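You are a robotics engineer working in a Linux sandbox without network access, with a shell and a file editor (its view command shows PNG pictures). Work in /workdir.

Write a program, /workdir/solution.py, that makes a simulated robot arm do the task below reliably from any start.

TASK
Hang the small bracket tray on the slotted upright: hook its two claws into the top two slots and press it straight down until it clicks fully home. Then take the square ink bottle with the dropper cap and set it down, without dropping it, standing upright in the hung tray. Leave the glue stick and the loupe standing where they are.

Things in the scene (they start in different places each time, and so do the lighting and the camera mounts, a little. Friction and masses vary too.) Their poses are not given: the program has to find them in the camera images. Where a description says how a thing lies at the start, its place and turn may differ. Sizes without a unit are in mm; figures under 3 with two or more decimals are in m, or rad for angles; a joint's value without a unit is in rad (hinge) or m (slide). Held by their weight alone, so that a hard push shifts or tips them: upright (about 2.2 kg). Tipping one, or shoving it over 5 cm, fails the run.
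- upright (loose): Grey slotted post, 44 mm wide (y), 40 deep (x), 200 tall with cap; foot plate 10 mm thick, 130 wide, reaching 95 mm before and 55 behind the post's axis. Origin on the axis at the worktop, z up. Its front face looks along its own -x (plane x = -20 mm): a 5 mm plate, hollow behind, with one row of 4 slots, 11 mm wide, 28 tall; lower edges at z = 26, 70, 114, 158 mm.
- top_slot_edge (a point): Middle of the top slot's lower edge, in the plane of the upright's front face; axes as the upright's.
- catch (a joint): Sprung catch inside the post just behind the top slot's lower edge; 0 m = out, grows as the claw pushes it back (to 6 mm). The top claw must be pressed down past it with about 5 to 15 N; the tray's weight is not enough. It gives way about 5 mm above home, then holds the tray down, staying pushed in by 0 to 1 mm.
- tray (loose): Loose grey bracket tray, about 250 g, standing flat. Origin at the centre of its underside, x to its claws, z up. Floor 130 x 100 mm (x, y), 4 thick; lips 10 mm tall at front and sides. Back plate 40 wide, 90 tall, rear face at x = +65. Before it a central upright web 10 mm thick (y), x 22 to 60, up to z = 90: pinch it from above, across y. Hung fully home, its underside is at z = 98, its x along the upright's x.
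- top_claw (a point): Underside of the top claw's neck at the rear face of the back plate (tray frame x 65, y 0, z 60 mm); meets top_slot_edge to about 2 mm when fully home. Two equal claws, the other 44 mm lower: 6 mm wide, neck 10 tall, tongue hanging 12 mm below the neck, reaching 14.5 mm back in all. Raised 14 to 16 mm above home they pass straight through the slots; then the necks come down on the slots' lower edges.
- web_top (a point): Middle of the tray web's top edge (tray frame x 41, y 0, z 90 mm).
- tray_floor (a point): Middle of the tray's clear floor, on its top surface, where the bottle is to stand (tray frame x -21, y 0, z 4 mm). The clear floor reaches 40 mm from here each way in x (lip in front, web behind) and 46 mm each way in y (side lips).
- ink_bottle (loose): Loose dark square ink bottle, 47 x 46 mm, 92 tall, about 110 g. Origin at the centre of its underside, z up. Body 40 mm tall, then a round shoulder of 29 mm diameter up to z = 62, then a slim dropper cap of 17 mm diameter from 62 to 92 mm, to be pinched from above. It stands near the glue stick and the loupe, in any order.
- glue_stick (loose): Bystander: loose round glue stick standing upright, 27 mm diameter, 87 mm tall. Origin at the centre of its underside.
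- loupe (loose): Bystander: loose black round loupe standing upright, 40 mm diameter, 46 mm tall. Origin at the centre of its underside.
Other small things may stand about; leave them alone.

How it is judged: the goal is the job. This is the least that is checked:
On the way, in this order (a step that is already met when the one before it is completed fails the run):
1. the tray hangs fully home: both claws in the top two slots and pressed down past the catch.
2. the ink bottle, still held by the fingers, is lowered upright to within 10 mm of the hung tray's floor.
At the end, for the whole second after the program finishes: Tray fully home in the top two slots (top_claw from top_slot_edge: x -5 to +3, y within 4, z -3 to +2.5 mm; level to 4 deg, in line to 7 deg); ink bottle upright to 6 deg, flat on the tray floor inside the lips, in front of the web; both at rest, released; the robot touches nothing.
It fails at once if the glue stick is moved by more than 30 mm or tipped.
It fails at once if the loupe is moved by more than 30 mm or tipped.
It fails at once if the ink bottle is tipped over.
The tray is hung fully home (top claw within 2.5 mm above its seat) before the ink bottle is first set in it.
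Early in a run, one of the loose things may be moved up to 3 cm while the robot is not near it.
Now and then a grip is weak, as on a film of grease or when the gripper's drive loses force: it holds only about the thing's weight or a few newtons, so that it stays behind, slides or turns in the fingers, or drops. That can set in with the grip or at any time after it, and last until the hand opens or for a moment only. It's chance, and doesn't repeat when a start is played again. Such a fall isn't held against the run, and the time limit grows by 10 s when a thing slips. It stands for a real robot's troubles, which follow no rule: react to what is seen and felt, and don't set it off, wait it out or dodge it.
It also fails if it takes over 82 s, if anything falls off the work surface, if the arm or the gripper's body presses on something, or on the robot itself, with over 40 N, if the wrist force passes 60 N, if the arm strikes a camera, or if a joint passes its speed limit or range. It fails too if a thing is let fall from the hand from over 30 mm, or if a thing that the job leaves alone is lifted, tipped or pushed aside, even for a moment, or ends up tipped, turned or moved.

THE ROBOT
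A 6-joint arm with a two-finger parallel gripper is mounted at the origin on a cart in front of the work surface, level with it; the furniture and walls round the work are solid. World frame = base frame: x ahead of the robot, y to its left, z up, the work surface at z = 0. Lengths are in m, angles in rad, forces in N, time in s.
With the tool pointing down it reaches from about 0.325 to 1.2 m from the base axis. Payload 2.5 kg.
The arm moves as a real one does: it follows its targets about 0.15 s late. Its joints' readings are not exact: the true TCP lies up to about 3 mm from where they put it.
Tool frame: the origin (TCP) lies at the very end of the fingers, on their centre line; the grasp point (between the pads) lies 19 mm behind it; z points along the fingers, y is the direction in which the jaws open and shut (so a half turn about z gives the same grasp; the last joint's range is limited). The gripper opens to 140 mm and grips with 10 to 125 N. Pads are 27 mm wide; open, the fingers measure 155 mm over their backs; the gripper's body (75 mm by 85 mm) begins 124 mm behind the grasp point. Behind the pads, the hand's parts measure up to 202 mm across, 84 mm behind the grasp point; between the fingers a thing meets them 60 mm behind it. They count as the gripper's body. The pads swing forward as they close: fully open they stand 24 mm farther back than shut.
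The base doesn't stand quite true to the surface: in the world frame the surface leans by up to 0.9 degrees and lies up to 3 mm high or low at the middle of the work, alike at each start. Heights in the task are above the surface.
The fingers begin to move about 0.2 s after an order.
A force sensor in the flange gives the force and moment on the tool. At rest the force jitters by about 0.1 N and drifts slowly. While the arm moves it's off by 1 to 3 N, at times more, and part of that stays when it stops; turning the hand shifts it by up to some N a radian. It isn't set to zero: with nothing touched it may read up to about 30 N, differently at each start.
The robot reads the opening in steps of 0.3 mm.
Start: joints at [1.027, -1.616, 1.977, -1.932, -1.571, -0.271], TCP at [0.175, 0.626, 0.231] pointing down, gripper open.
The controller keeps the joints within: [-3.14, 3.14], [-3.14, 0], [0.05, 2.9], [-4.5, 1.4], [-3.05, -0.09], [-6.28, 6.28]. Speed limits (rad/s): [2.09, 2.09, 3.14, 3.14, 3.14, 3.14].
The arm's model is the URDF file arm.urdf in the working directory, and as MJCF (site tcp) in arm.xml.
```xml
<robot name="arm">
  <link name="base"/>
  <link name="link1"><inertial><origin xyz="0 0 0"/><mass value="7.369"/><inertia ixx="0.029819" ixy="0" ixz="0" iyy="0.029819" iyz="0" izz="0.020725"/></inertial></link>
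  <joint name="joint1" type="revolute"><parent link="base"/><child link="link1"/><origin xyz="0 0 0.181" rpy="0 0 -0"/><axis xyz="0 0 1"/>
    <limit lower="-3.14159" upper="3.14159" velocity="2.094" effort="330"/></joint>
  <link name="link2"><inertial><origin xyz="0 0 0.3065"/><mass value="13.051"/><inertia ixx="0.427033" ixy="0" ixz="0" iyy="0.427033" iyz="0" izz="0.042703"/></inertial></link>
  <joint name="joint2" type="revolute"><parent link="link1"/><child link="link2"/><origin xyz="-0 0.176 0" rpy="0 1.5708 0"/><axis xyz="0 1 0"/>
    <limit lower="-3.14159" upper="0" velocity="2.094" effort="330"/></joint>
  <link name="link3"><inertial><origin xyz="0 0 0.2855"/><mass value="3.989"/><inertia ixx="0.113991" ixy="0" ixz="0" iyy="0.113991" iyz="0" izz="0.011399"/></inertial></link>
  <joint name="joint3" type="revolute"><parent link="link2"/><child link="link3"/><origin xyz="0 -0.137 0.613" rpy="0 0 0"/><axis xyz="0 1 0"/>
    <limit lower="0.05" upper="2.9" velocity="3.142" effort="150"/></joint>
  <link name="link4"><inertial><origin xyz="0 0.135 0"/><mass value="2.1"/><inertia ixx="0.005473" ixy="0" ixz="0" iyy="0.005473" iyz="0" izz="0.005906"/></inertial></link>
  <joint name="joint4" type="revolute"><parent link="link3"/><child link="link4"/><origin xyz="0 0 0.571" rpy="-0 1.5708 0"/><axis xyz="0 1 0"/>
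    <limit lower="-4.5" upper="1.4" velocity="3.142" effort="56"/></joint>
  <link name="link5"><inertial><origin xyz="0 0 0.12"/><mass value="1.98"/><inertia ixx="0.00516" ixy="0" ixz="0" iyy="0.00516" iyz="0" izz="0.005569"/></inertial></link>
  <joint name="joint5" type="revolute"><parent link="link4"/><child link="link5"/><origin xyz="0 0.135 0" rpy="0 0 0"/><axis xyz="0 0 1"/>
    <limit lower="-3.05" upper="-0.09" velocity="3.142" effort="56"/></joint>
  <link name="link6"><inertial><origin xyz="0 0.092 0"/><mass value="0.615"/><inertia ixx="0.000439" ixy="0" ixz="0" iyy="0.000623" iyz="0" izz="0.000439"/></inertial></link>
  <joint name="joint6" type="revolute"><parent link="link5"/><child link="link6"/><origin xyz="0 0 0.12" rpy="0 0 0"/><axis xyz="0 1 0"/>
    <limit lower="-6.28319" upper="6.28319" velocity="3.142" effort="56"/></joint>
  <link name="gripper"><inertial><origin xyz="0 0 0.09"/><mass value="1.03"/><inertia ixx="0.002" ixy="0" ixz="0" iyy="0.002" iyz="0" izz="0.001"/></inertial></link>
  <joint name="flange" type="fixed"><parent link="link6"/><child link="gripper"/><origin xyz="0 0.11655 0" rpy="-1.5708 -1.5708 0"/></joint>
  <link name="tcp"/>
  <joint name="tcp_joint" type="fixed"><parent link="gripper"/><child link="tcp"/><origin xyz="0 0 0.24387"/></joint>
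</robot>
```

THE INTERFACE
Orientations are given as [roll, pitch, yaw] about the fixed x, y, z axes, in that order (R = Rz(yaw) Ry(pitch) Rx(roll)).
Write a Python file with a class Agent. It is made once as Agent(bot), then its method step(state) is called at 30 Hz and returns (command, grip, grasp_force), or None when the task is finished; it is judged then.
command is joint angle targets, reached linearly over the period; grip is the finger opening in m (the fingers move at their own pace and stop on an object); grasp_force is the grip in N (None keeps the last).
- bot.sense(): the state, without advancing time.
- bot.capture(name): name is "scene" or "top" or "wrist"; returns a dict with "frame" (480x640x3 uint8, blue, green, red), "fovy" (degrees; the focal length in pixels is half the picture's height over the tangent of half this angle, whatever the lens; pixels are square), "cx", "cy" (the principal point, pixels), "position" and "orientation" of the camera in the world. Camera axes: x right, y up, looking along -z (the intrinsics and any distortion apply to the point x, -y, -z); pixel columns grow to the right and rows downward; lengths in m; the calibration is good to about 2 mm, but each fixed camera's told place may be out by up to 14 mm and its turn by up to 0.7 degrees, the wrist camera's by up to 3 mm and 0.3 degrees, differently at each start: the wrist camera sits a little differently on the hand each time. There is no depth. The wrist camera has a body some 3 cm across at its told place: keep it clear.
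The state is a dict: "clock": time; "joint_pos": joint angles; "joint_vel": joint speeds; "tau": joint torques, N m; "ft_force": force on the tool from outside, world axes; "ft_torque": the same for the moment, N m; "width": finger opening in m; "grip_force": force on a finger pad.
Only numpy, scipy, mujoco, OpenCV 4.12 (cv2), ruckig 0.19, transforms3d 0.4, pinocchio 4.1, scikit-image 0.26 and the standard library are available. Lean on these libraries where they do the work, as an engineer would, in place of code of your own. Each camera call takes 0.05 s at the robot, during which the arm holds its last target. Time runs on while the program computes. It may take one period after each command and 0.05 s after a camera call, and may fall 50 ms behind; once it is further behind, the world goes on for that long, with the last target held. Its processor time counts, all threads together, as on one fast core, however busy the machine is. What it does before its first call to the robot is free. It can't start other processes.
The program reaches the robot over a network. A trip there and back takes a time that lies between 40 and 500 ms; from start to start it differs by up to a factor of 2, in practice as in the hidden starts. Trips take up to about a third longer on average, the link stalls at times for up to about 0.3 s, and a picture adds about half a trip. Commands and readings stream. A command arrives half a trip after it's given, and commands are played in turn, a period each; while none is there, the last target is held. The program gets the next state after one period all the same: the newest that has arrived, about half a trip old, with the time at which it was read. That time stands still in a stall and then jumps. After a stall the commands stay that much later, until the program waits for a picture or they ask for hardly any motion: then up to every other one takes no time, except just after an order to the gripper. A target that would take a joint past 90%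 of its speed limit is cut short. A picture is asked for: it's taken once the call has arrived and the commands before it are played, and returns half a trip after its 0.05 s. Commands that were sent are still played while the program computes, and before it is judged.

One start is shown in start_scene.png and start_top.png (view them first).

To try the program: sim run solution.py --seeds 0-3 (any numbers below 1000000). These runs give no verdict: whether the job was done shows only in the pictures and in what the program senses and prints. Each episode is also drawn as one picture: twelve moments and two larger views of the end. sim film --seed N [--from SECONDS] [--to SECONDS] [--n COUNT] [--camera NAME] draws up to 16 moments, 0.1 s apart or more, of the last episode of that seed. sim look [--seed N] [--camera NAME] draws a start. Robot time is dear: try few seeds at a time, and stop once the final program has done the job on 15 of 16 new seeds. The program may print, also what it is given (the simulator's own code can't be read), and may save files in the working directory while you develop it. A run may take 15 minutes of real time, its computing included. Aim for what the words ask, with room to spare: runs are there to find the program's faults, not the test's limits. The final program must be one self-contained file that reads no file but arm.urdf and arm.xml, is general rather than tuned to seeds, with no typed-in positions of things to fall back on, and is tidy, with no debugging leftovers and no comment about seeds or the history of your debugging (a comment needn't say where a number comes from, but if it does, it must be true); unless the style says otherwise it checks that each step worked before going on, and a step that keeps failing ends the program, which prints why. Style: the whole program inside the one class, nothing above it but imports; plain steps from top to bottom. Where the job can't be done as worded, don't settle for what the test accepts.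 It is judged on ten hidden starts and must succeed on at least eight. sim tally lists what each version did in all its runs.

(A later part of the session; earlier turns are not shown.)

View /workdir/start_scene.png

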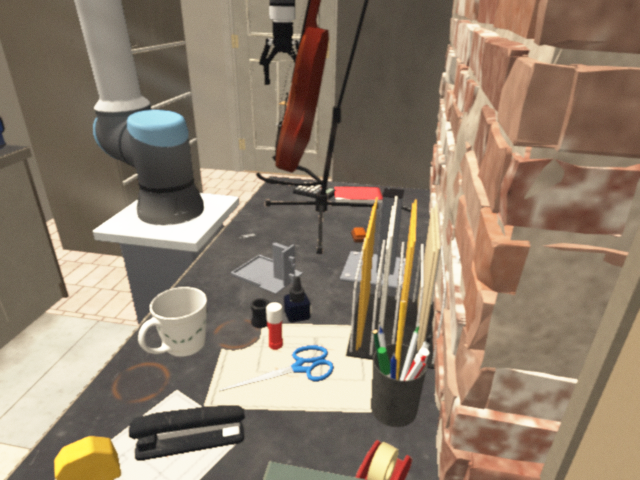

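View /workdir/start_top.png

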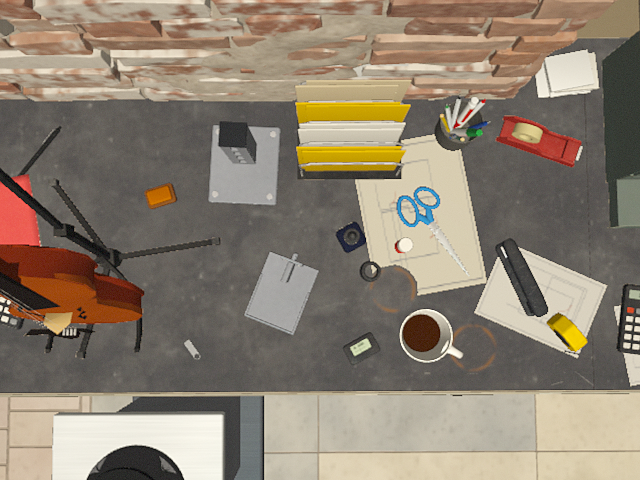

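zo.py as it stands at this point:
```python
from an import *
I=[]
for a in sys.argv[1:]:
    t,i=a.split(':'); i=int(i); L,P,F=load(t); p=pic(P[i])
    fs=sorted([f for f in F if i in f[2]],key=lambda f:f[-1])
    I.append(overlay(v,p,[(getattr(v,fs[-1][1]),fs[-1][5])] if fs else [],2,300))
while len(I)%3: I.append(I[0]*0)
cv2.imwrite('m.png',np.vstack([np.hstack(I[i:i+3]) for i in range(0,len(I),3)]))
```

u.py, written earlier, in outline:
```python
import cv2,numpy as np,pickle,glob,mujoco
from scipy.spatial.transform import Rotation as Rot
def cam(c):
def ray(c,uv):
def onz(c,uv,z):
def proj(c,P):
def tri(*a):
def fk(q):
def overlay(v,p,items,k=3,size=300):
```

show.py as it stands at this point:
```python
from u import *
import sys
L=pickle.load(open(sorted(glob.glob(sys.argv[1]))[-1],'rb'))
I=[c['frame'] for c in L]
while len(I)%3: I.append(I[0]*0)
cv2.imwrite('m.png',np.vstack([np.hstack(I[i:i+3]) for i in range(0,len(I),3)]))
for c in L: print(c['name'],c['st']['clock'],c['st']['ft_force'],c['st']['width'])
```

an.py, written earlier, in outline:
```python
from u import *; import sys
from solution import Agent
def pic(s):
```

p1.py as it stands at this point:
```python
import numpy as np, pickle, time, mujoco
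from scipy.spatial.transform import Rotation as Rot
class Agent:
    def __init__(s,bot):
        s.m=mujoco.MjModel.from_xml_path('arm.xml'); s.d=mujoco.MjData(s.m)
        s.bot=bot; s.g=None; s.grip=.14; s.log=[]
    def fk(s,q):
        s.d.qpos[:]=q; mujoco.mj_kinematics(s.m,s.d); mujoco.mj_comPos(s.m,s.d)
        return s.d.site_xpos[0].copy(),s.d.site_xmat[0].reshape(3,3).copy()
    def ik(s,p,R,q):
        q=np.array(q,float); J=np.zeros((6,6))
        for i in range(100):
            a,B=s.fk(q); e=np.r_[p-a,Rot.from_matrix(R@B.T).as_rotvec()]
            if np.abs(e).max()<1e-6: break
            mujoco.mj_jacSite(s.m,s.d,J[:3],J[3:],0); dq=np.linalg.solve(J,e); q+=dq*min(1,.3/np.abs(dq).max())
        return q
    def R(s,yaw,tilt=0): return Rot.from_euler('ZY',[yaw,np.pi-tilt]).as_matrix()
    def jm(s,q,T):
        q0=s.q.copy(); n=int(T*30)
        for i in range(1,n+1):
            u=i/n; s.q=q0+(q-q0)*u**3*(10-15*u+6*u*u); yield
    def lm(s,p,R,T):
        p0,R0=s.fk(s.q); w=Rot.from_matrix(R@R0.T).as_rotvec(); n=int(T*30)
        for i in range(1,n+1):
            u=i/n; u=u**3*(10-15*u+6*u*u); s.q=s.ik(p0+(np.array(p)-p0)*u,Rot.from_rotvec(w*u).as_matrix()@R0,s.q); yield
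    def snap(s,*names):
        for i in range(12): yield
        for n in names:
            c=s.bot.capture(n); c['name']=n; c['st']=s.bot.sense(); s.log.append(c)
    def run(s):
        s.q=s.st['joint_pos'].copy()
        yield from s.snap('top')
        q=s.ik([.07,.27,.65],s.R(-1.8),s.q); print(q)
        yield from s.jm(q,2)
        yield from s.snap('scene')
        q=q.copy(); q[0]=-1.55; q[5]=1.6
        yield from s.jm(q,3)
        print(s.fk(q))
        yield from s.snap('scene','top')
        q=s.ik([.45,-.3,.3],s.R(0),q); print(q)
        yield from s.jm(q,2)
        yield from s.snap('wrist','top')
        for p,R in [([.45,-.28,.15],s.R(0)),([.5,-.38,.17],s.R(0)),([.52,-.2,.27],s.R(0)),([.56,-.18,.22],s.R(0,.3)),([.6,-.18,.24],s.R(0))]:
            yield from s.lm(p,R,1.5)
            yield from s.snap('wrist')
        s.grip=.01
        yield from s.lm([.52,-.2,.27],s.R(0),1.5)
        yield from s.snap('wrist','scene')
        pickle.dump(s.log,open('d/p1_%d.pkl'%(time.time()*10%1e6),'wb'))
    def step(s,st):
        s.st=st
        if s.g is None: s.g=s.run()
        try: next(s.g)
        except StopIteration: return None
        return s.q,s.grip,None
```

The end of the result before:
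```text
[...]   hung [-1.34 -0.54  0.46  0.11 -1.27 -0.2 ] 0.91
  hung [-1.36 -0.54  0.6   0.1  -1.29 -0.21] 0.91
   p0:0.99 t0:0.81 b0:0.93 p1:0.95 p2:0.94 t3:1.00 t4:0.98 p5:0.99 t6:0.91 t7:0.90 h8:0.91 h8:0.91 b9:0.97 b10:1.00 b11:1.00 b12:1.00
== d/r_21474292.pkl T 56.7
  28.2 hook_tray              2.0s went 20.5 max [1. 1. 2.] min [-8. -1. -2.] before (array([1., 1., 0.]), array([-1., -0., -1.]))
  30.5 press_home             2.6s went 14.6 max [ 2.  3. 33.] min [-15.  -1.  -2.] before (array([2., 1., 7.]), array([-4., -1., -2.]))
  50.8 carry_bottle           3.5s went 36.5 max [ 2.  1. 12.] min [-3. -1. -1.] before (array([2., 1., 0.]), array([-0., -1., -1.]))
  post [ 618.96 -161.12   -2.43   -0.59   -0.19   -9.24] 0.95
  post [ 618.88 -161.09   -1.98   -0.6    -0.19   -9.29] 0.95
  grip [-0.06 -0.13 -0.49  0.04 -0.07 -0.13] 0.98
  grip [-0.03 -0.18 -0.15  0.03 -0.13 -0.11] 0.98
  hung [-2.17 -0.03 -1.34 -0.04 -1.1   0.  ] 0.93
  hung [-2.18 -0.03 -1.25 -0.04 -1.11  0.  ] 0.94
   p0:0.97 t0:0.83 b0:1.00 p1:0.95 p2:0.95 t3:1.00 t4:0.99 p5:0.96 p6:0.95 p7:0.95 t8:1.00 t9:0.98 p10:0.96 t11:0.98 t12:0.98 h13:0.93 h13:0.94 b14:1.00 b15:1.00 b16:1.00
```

```bash
cd /workdir; python3 an.py 21473272 pf | sed -n '/stand_bottle/p;/shape/p' | head -70;  python3 an.py 21474292 pf | sed -n '/stand_bottle/p;/bottle_shape/p'; python3 zo.py 21473272:8 21473272:9 21473272:10 21474292:14 21474292:15 21474292:16; sim film --seed 9 --from 9 --to 11.75 --n 6 --camera top
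```

View /workdir/pics/film_16_9.png

View /workdir/m.png

```text
27.35 stand_bottle/measure_bottle/move [ 623.3 -167.2  222.7] w 90.0 [-6.7  8.8 -7. ]
29.72 stand_bottle/measure_bottle/look/settle [ 461.9 -492.5  269.6] w 90.0 [-6.1  9.4 -7.8]
29.98 stand_bottle/measure_bottle/look [ 459.5 -497.3  269.9] w 90.0 [-6.1  9.8 -7. ]
30.29 stand_bottle/grasp/come_above/move [ 459.4 -497.6  270. ] w 90.0 [-6.4  9.8 -7.4]
30.83 stand_bottle/grasp/come_above/wait_for_fingers [ 437.4 -497.6  269.9] w 46.8 [-5.6  9.4 -6.6]
30.90 stand_bottle/grasp/come_above/move [ 428.3 -497.6  270. ] w 36.2 [-5.8  8.9 -7.3]
31.96 stand_bottle/grasp/move [ 414.2 -497.5  126.2] w 35.9 [-5.3  9.8 -8.2]
32.87 stand_bottle/grasp/settle [ 414.2 -497.5   68.1] w 35.9 [-6.2  9.8 -7.8]
33.16 stand_bottle/grasp/wait_for_fingers [ 414.2 -497.5   59.8] w 35.9 [-6.5  9.8 -6.8]
35.50 stand_bottle/measure_bottle/move [ 414.5 -498.   234.7] w 35.9 [-6.4 10.1 -7.3]
36.12 stand_bottle/measure_bottle/look/settle [ 451.7 -497.   261.3] w 35.9 [-6.   8.4 -8. ]
36.49 stand_bottle/measure_bottle/look [ 480.4 -496.2  269.9] w 35.9 [-6.5  9.2 -7.3]
36.82 stand_bottle/grasp/come_above/move [ 480.7 -496.2  270. ] w 35.9 [-6.4  9.1 -7.5]
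38.51 stand_bottle/grasp/move [ 414.3 -497.2  126.1] w 35.9 [-5.9 10.1 -8.2]
39.42 stand_bottle/grasp/settle [ 414.3 -497.2   68.1] w 35.9 [-6.1  9.5 -7.7]
39.71 stand_bottle/grasp/wait_for_fingers [ 414.3 -497.2   59.8] w 35.9 [-6.3  9.5 -7.1]
42.08 stand_bottle/measure_bottle/move [ 414.6 -497.8  231.1] w 35.9 [-6.7 10.1 -6. ]
42.71 stand_bottle/measure_bottle/look/settle [ 448.9 -496.8  260.5] w 35.9 [-6.7  9.9 -7.3]
43.11 stand_bottle/measure_bottle/look [ 480.6 -496.   269.9] w 35.9 [-6.2  9.3 -7.3]
43.44 stand_bottle/grasp/come_above/move [ 480.8 -496.   270. ] w 35.9 [-6.4  9.1 -7.7]
45.15 stand_bottle/grasp/move [ 414.4 -497.   124.7] w 35.9 [-6.4  9.2 -8.1]
46.04 stand_bottle/grasp/settle [ 414.5 -497.    68.7] w 35.9 [-5.6  9.7 -7.6]
46.34 stand_bottle/grasp/wait_for_fingers [ 414.5 -497.    59.8] w 35.9 [-6.3  9.  -7. ]
48.71 stand_bottle/measure_bottle/move [ 414.7 -497.6  233.5] w 35.9 [-6.6  8.5 -6.5]
49.35 stand_bottle/measure_bottle/look/settle [ 453.5 -496.5  261.8] w 35.9 [-7.   9.4 -6.4]
49.72 stand_bottle/measure_bottle/look [ 480.6 -495.8  269.9] w 35.9 [-6.6  9.6 -7.2]
50.02 stand_bottle/grasp/come_above/move [ 481.  -495.8  270. ] w 35.9 [-7.1  9.8 -7.1]
51.72 stand_bottle/grasp/move [ 414.5 -496.8  126.2] w 35.9 [-6.7 10.2 -9. ]
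52.62 stand_bottle/grasp/settle [ 414.5 -496.8   68.7] w 35.9 [-6.1  9.6 -8. ]
52.92 stand_bottle/grasp/wait_for_fingers [ 414.5 -496.8   59.8] w 35.9 [-5.9  9.3 -6.8]
0.2 post_shape [0] [ 646.77 -181.51   -0.     -0.01   -0.    -13.69] 0.99
0.2 tray_shape [0] [ 340.94 -265.32    0.      0.      0.    -18.05] 0.81
0.2 bottle_shape [0] [ 392.9  -497.55    0.     -0.     -0.    -40.34] 0.93
6.4 post_shape [1] [ 670.72 -176.34   -7.16    0.09   -0.07  -13.17] 0.95
7.8 post_shape [1, 2] [ 670.39 -176.55   -6.37    0.06   -0.31  -13.17] 0.94
10.2 tray_shape [3] [ 368.92 -283.35   -6.55   -0.07   -0.16  -17.57] 1.00
12.6 tray_shape [3, 4] [ 368.46 -283.59   -5.87   -0.05   -0.23  -17.55] 0.98
12.9 post_shape [5] [ 646.78 -181.52   -0.     -0.01   -0.    -13.68] 0.99
16.2 tray_shape [6] [ 368.32 -281.85   13.91    0.05   -0.25  -17.57] 0.91
18.8 tray_shape [7] [ 538.12 -145.7   105.8     0.07   -0.27  -13.15] 0.90
26.6 hung_shape [8] [ 587.04 -157.36   90.2     0.18   -1.57  -13.38] 0.91
26.6 hung_shape [8] [ 587.06 -157.37   90.32    0.17   -1.6   -13.38] 0.91
30.3 bottle_shape [9] [ 414.25 -496.19   -6.37   -0.     -0.    -35.22] 0.97
36.8 bottle_shape [10] [ 414.34 -495.96   -6.37   -0.     -0.    -35.42] 1.00
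43.4 bottle_shape [11] [ 414.49 -495.76   -6.37   -0.     -0.    -35.75] 1.00
50.0 bottle_shape [12] [ 414.57 -495.5    -6.37   -0.     -0.    -36.02] 1.00
34.81 stand_bottle/measure_bottle/move [ 572.1 -151.6  225.7] w 90.0 [ 7.9 14.2 -2.8]
36.27 stand_bottle/measure_bottle/look/settle [ 546.9 -368.4  269. ] w 90.0 [ 8.7 14.4 -4.4]
36.58 stand_bottle/measure_bottle/look [ 545.6 -379.2  270. ] w 90.0 [ 8.2 14.6 -3.9]
36.83 stand_bottle/grasp/come_above/move [ 545.6 -379.4  270. ] w 90.0 [ 8.4 14.8 -3.9]
38.50 stand_bottle/grasp/move [ 480.9 -391.2  126.7] w 35.9 [ 7.6 14.5 -4.6]
39.41 stand_bottle/grasp/settle [ 480.9 -391.2   70.4] w 35.9 [ 8.1 14.7 -4.1]
39.67 stand_bottle/grasp/wait_for_fingers [ 481.  -391.2   64.2] w 35.9 [ 8.1 14.8 -4.3]
40.61 stand_bottle/carry_bottle/move [ 480.9 -391.2   63.9] w 16.1 [ 7.7 14.7 -5. ]
41.17 stand_bottle/carry_bottle/move/halt [ 480.8 -391.1   96.5] w 5.5 [ 8.4 15.2 -4.9]
43.07 stand_bottle/measure_bottle/move [ 481.2 -391.6  233.3] w 35.9 [ 7.6 14.5 -3. ]
43.74 stand_bottle/measure_bottle/look/settle [ 531.  -392.8  264.9] w 35.9 [ 8.  14.9 -3.9]
44.08 stand_bottle/measure_bottle/look [ 548.6 -393.1  269.9] w 35.9 [ 7.8 14.4 -4.5]
44.34 stand_bottle/grasp/come_above/move [ 548.8 -393.1  270. ] w 35.9 [ 7.9 14.9 -4.4]
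46.00 stand_bottle/grasp/move [ 480.9 -391.8  126.7] w 35.9 [ 7.9 14.3 -5.6]
46.90 stand_bottle/grasp/settle [ 481.  -391.9   70.9] w 35.9 [ 8.1 15.1 -3.4]
47.17 stand_bottle/grasp/wait_for_fingers [ 481.  -391.9   64.2] w 35.9 [ 7.8 15.  -4.5]
47.87 stand_bottle/carry_bottle/move [ 481.  -391.9   64. ] w 15.2 [ 7.8 14.7 -3.9]
50.44 stand_bottle/carry_bottle/feel/settle [ 485.7 -137.5  197.2] w 15.2 [ 7.8 15.3 -5.4]
50.83 stand_bottle/carry_bottle/feel [ 511.4 -141.5  197.6] w 15.2 [ 6.7 14.7 -4.7]
54.30 stand_bottle/withdraw/release/wait_for_fingers [ 511.7 -141.6  161.1] w 15.2 [ 5.7 15.2  0.1]
54.73 stand_bottle/withdraw/move [ 511.7 -141.6  161. ] w 35.6 [ 7.3 14.2 -3.9]
55.47 stand_bottle/measure_bottle/move [ 512.1 -141.8  228.7] w 35.9 [ 8.1 14.2 -2.9]
56.13 stand_bottle/measure_bottle/look/settle [ 560.6 -142.4  264.7] w 35.9 [ 8.6 15.8 -4. ]
56.47 stand_bottle/measure_bottle/look [ 579.3 -142.6  269.9] w 35.9 [ 7.6 15.  -4.2]
0.2 bottle_shape [0] [ 479.07 -379.42    0.     -0.     -0.    -37.37] 1.00
36.8 bottle_shape [14] [ 481.01 -391.59   -1.98   -0.      0.    -36.6 ] 1.00
44.3 bottle_shape [15] [ 481.03 -392.2    -1.98   -0.      0.    -37.35] 1.00
56.7 bottle_shape [16] [ 512.36 -142.86   96.75   -0.     -0.    -46.23] 1.00
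picture: /workdir/pics/part_0_9.png
```

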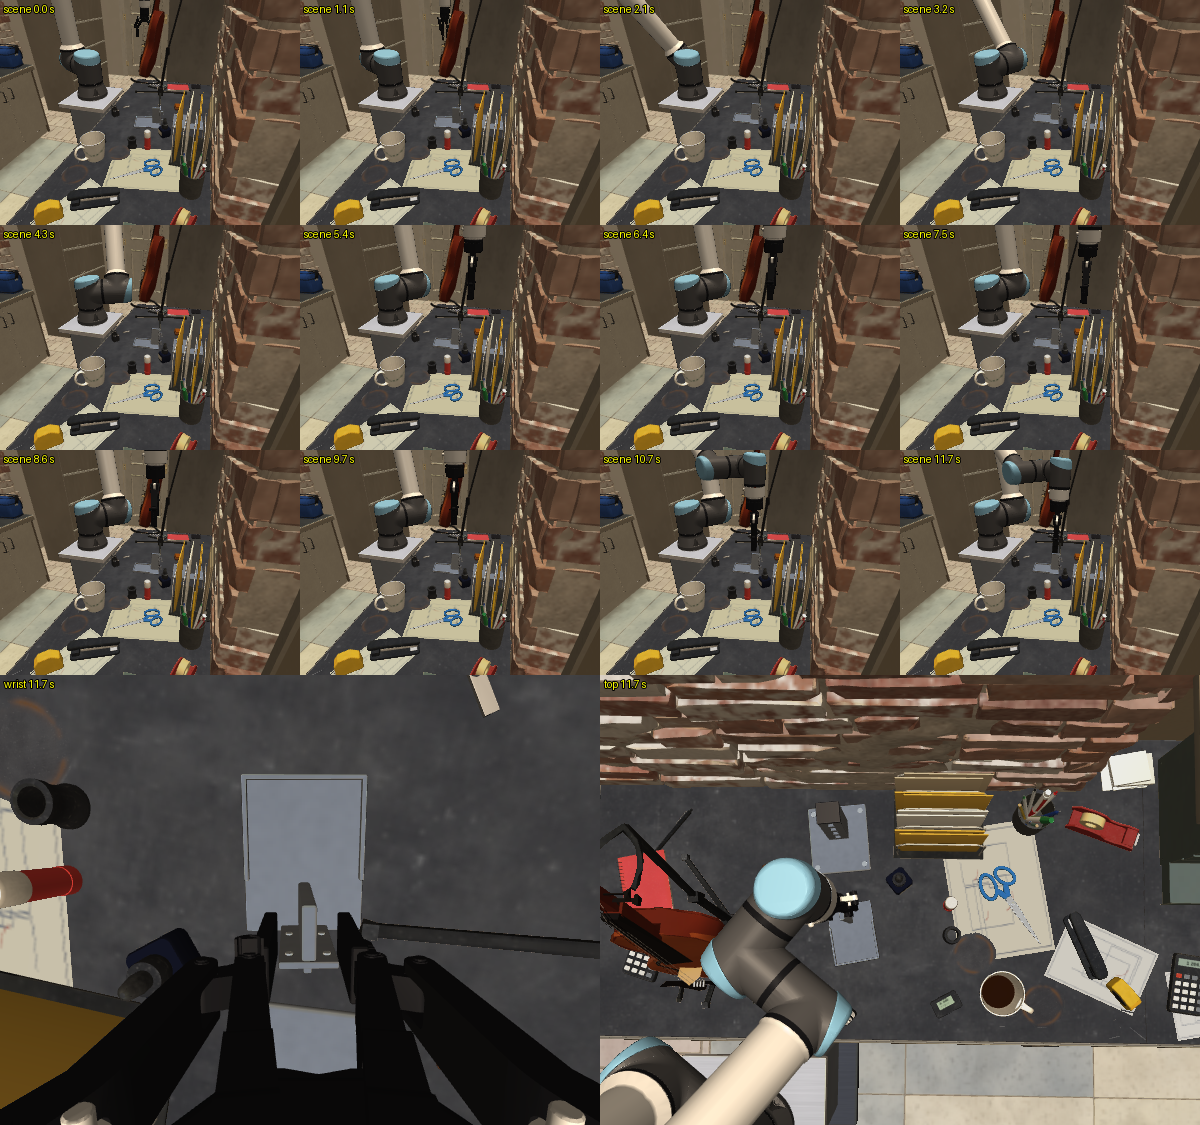

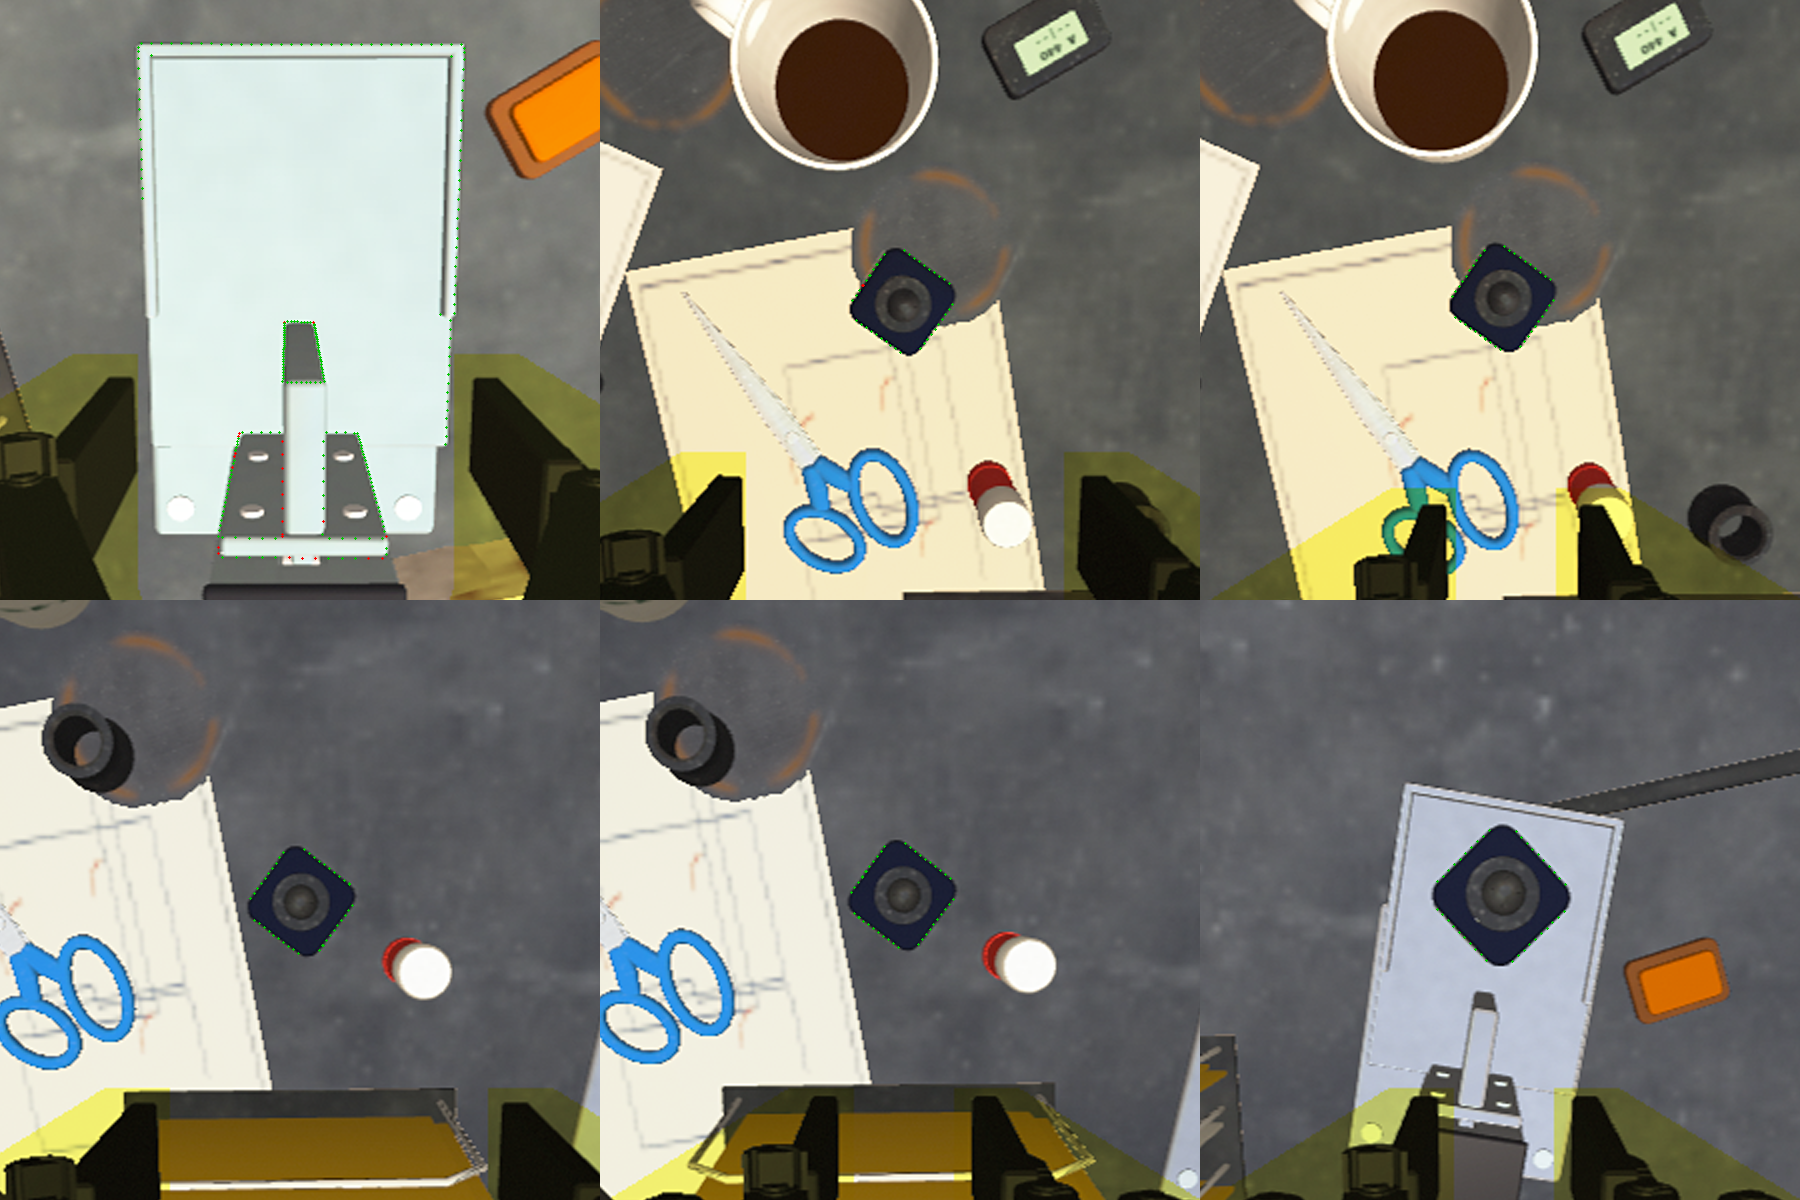

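```bash
cd /workdir; python3 - <<'E'
s=open('p1.py').read()
a=s.index("        yield from s.snap('top')"); b=s.index("        pickle.dump")
s=s[:a]+'''        yield from s.snap('top','scene')
        q=np.array([0.64, -2.21, 1.58, -0.94, -np.pi / 2, -0.27]); yield from s.jm(q,1.6)
        for j1 in (-.15,-.55,-.95):
            q=q.copy(); q[0]=j1; q[5]=j1+np.pi; q[3]=-1.15
            yield from s.jm(q*[1,1,1,1,1,1],2.2 if j1>-.2 else .8); yield from s.snap('wrist')
        q=q.copy(); q[0]=-1.35; yield from s.jm(q,.8)
        for p,R in [([.28,-.2,.5],s.R(.9,.6)),([.42,-.22,.5],s.R(1.4,.7))]:
            q=s.ik(p,R,s.q); yield from s.jm(q,2); yield from s.snap('wrist')
'''+s[b:].replace('p1_','p2_')
open('p2.py','w').write(s)
E
python3 -c "
from p2 import *
from u import *
a=Agent(None)
for j1 in (-.15,-.55,-.95,-1.35):
  q=np.array([j1,-2.21,1.58,-1.15,-np.pi/2,j1+np.pi]);print(a.fk(q)[0],a.fk(q)[1][:,2])
for p,R in [([.28,-.2,.5],a.R(.9,.6)),([.42,-.22,.5],a.R(1.4,.7))]:
  q0=q;q=a.ik(p,R,q);print(q,[a.fk(q0+(q-q0)*u)[0] for u in (.3,.6,1)],a.d.xpos[4:])
"
```

```text
[0.3107 0.129  0.6817] [ 0.2053 -0.031  -0.9782]
[ 0.3364 -0.0022  0.6817] [ 0.177  -0.1085 -0.9782]
[ 0.309  -0.133   0.6817] [ 0.1208 -0.1689 -0.9782]
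[ 0.2328 -0.2428  0.6817] [ 0.0455 -0.2026 -0.9782]
[-1.6286 -2.0957  1.8397 -0.8047 -1.2399  0.526 ] [array([ 0.244 , -0.234 ,  0.6084]), array([ 0.2572, -0.2192,  0.5511]), array([ 0.28, -0.2 ,  0.5 ])] [[ 0.0248 -0.2471  0.8561]
 [ 0.1595 -0.2549  0.8561]
 [ 0.1535 -0.3594  0.7975]
 [ 0.1944 -0.3079  0.7013]]
[-1.1677 -1.7408  1.6359 -0.8502 -1.2135  0.4592] [array([ 0.3119, -0.2124,  0.5074]), array([ 0.3528, -0.2207,  0.5085]), array([ 0.42, -0.22,  0.5 ])] [[ 0.2179 -0.4116  0.845 ]
 [ 0.3421 -0.3587  0.845 ]
 [ 0.3805 -0.4488  0.7757]
 [ 0.3933 -0.3748  0.6865]]
```

```bash
cd /workdir; sim run p2.py --seeds 9; python3 show.py 'd/p2*'
```

View /workdir/m.png

```text
seed 9: ran (15.25 s)
  peaks (forces smoothed over 0.04 s; joint_speed as a share of its limit): {'wrist_N': 2.17, 'joint_speed': 0.87}
seed 9 drawn, picture: /workdir/pics/film_17_9.png
1 run
top 0.55 [-6.3028 -4.2154 -9.1402] 0.14014400000000002
scene 0.725 [-6.8349 -4.455  -9.1822] 0.14014400000000002
wrist 5.1417 [-11.1878   2.1919  -9.3637] 0.14014400000000002
wrist 6.5333 [-10.6901   1.5145 -10.4796] 0.14014400000000002
wrist 7.925 [-10.5762   1.781  -10.3726] 0.14014400000000002
wrist 11.3167 [-15.0181  -0.8385  -9.4284] 0.14014400000000002
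wrist 13.9083 [-15.9302  -3.1227  -9.9639] 0.14014400000000002
```

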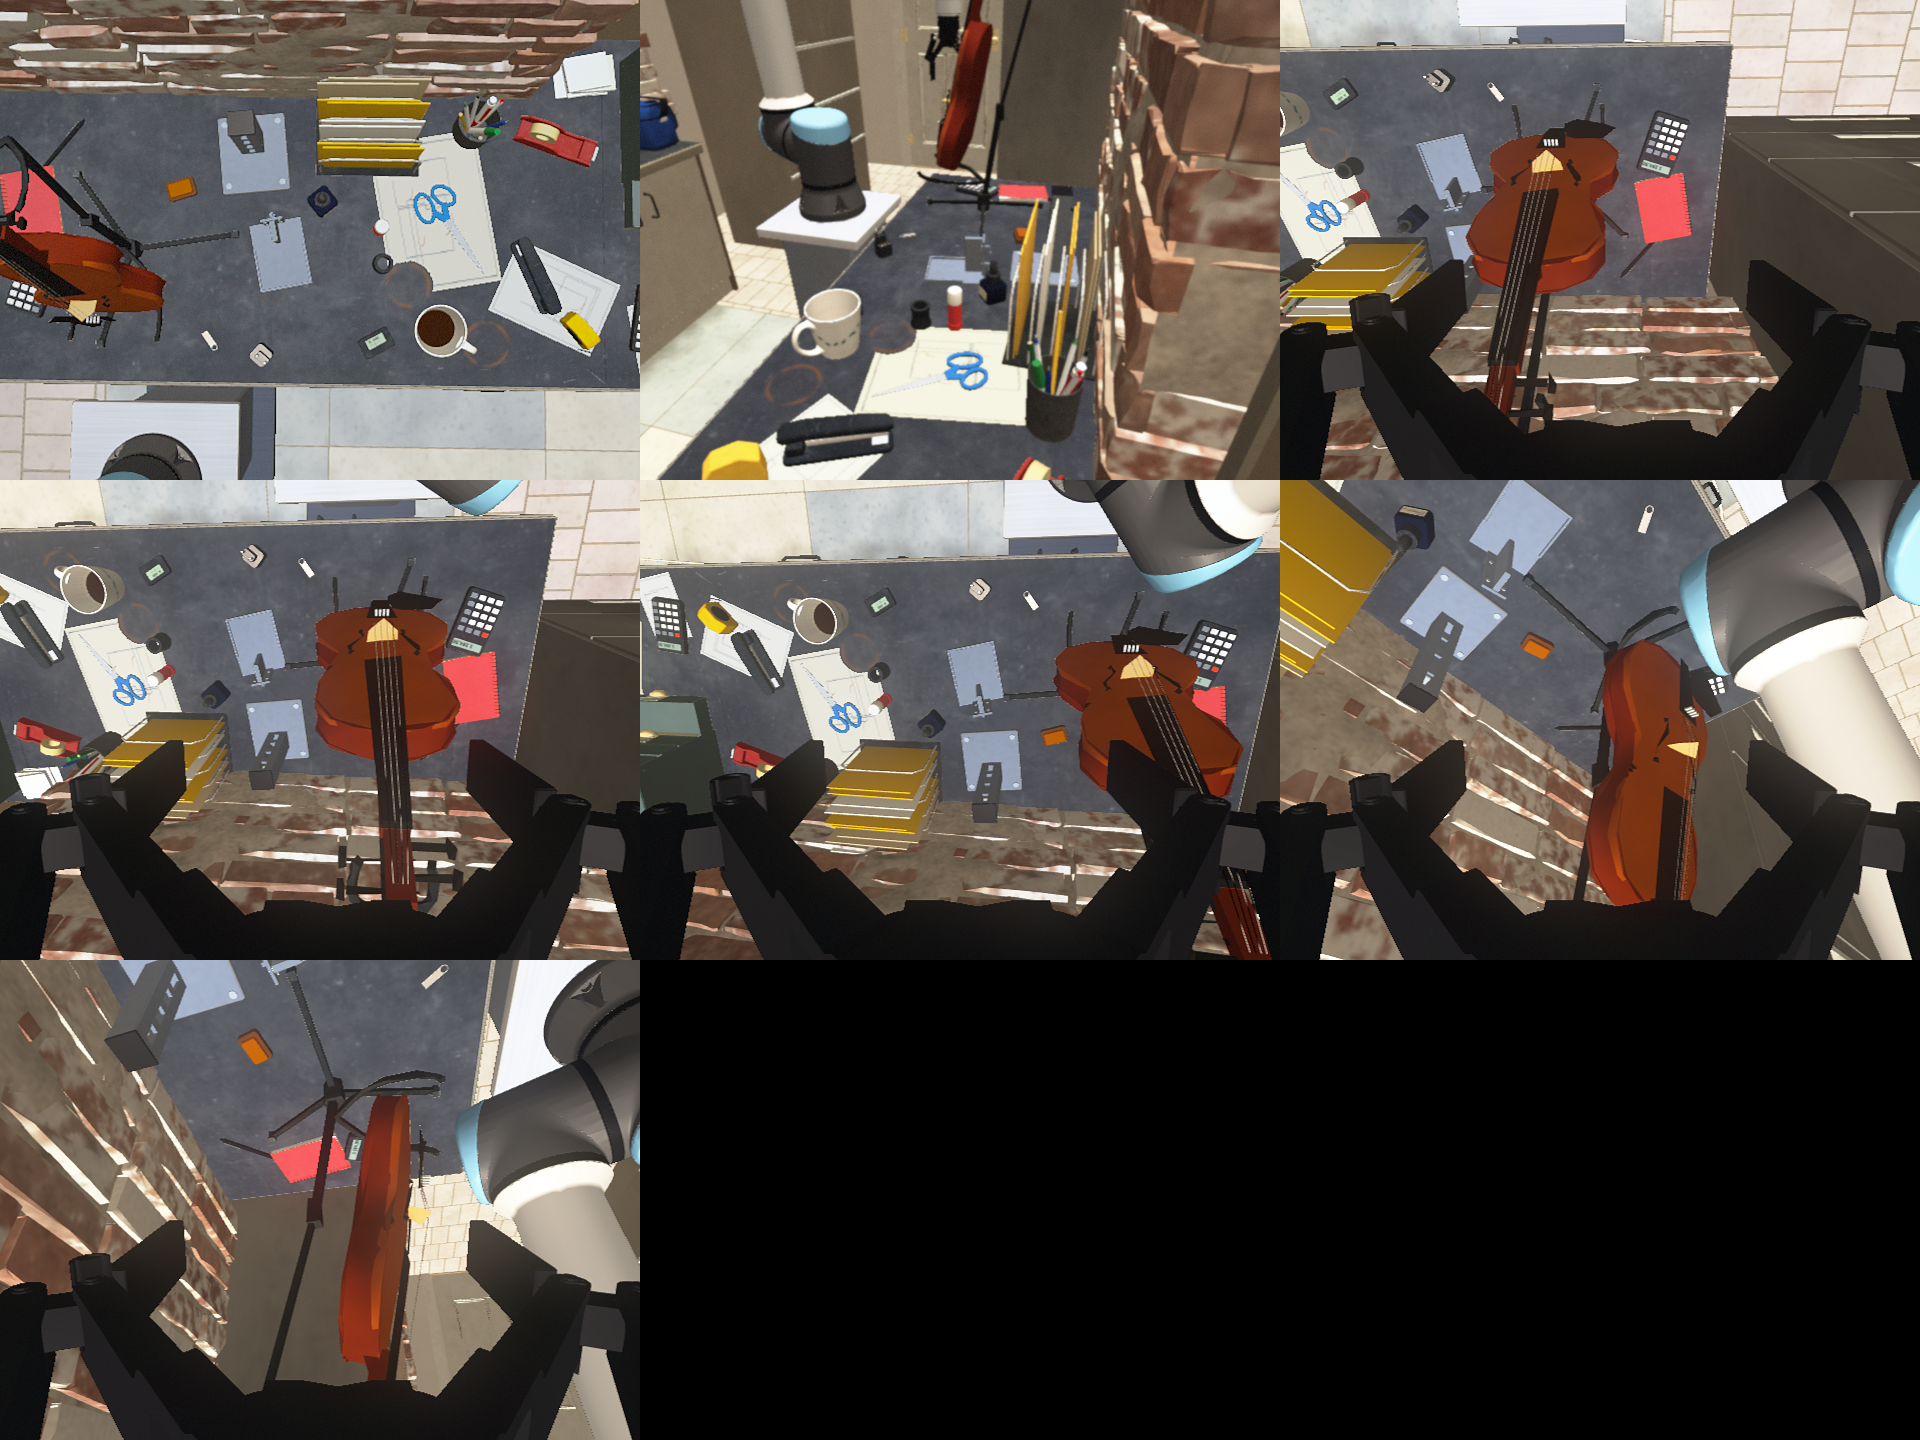

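```bash
cd /workdir; cat > t6.py <<'E'
from an import *
import matplotlib
E
cat > t6.py <<'E'
from an import *
L=pickle.load(open(sorted(glob.glob('d/p2*'))[-1],'rb'))
G=np.stack(np.meshgrid(np.arange(.25,.55,.004),np.arange(-.1,.2,.004),np.arange(.1,.56,.004),indexing='ij'),-1); sh=G.shape[:3]; G=G.reshape(-1,3)
keep=np.ones(len(G),bool); MM=[]
for c in L[2:]:
    f=c['frame'].astype(float); m=((f[...,2]>1.55*f[...,1])&(f[...,2]>45)&(f[...,2]<190)&(f[...,1]<85))|(f.max(2)<42)
    m=cv2.morphologyEx(m.astype(np.uint8),cv2.MORPH_CLOSE,np.ones((9,9),np.uint8)); 
    from scipy.ndimage import binary_fill_holes
    MM.append(m*255)
    uv=proj(c,G).round().astype(int); ins=(uv[:,0]>=0)&(uv[:,0]<640)&(uv[:,1]>=0)&(uv[:,1]<480)
    keep[ins]&=m[uv[ins,1],uv[ins,0]]>0
V=G[keep]; np.save('violin.npy',V)
for z in np.arange(.16,.56,.02):
    s=V[abs(V[:,2]-z)<.003]
    if len(s): e=s[s[:,1]<s[:,1].min()+.006]; print('%.2f'%z,'y',s[:,1].min().round(3),s[:,1].max().round(3),'x at edge',e[:,0].min().round(3),e[:,0].max().round(3),'x',s[:,0].min().round(3),s[:,0].max().round(3))
K=keep.reshape(sh)
a=cv2.resize(np.hstack([K.sum(0).T[::-1],K.sum(1).T[::-1]]).clip(0,10).astype(np.uint8)*25,(1280,960))
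cv2.imwrite('m.png',np.hstack([a,cv2.resize(np.vstack(MM[:5]),(256,960))]))
p=pic(L[3]); print(ps(v.spot(v.tray_shape,p,v.pose(.43,-.23),.1,v.STANDING)))
print(tri((L[3],(268,768-480)),(L[4],(987-640,805-480))))
print('scroll',tri((L[3],(400,878-480)),(L[2],(1500-1280,365))))
print('peg',tri((L[3],(342,855-480)),(L[3],(342,855-480.1))) if 0 else '')
E
python3 t6.py
```

View /workdir/m.png

```text
0.16 y -0.048 0.148 x at edge 0.37 0.378 x 0.33 0.49
0.18 y -0.052 0.164 x at edge 0.358 0.374 x 0.33 0.502
0.20 y -0.056 0.164 x at edge 0.346 0.378 x 0.334 0.494
0.22 y -0.056 0.164 x at edge 0.342 0.382 x 0.334 0.494
0.24 y -0.052 0.14 x at edge 0.342 0.386 x 0.338 0.494
0.26 y -0.048 0.136 x at edge 0.342 0.394 x 0.342 0.49
0.28 y -0.044 0.128 x at edge 0.346 0.394 x 0.346 0.49
0.30 y -0.04 0.136 x at edge 0.346 0.394 x 0.346 0.502
0.32 y -0.036 0.136 x at edge 0.366 0.394 x 0.35 0.506
0.34 y -0.032 0.136 x at edge 0.374 0.39 x 0.354 0.506
0.36 y -0.028 0.136 x at edge 0.378 0.41 x 0.358 0.506
0.38 y -0.032 0.132 x at edge 0.382 0.418 x 0.362 0.502
0.40 y -0.032 0.128 x at edge 0.382 0.422 x 0.366 0.494
0.42 y -0.036 0.128 x at edge 0.386 0.426 x 0.37 0.45
0.44 y -0.032 0.124 x at edge 0.386 0.43 x 0.374 0.51
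0.46 y -0.028 0.116 x at edge 0.382 0.426 x 0.382 0.506
0.48 y -0.016 0.104 x at edge 0.39 0.426 x 0.386 0.442
0.50 y -0.024 0.128 x at edge 0.398 0.406 x 0.278 0.522
0.52 y -0.024 0.2 x at edge 0.39 0.398 x 0.282 0.55
0.54 y -0.02 0.176 x at edge 0.378 0.394 x 0.27 0.55
[ 423.44 -209.38   10.1    -0.11    0.29   11.59]
[ 0.6555 -0.1685  0.147 ]
scroll [0.4281 0.0498 0.6496]
peg
```

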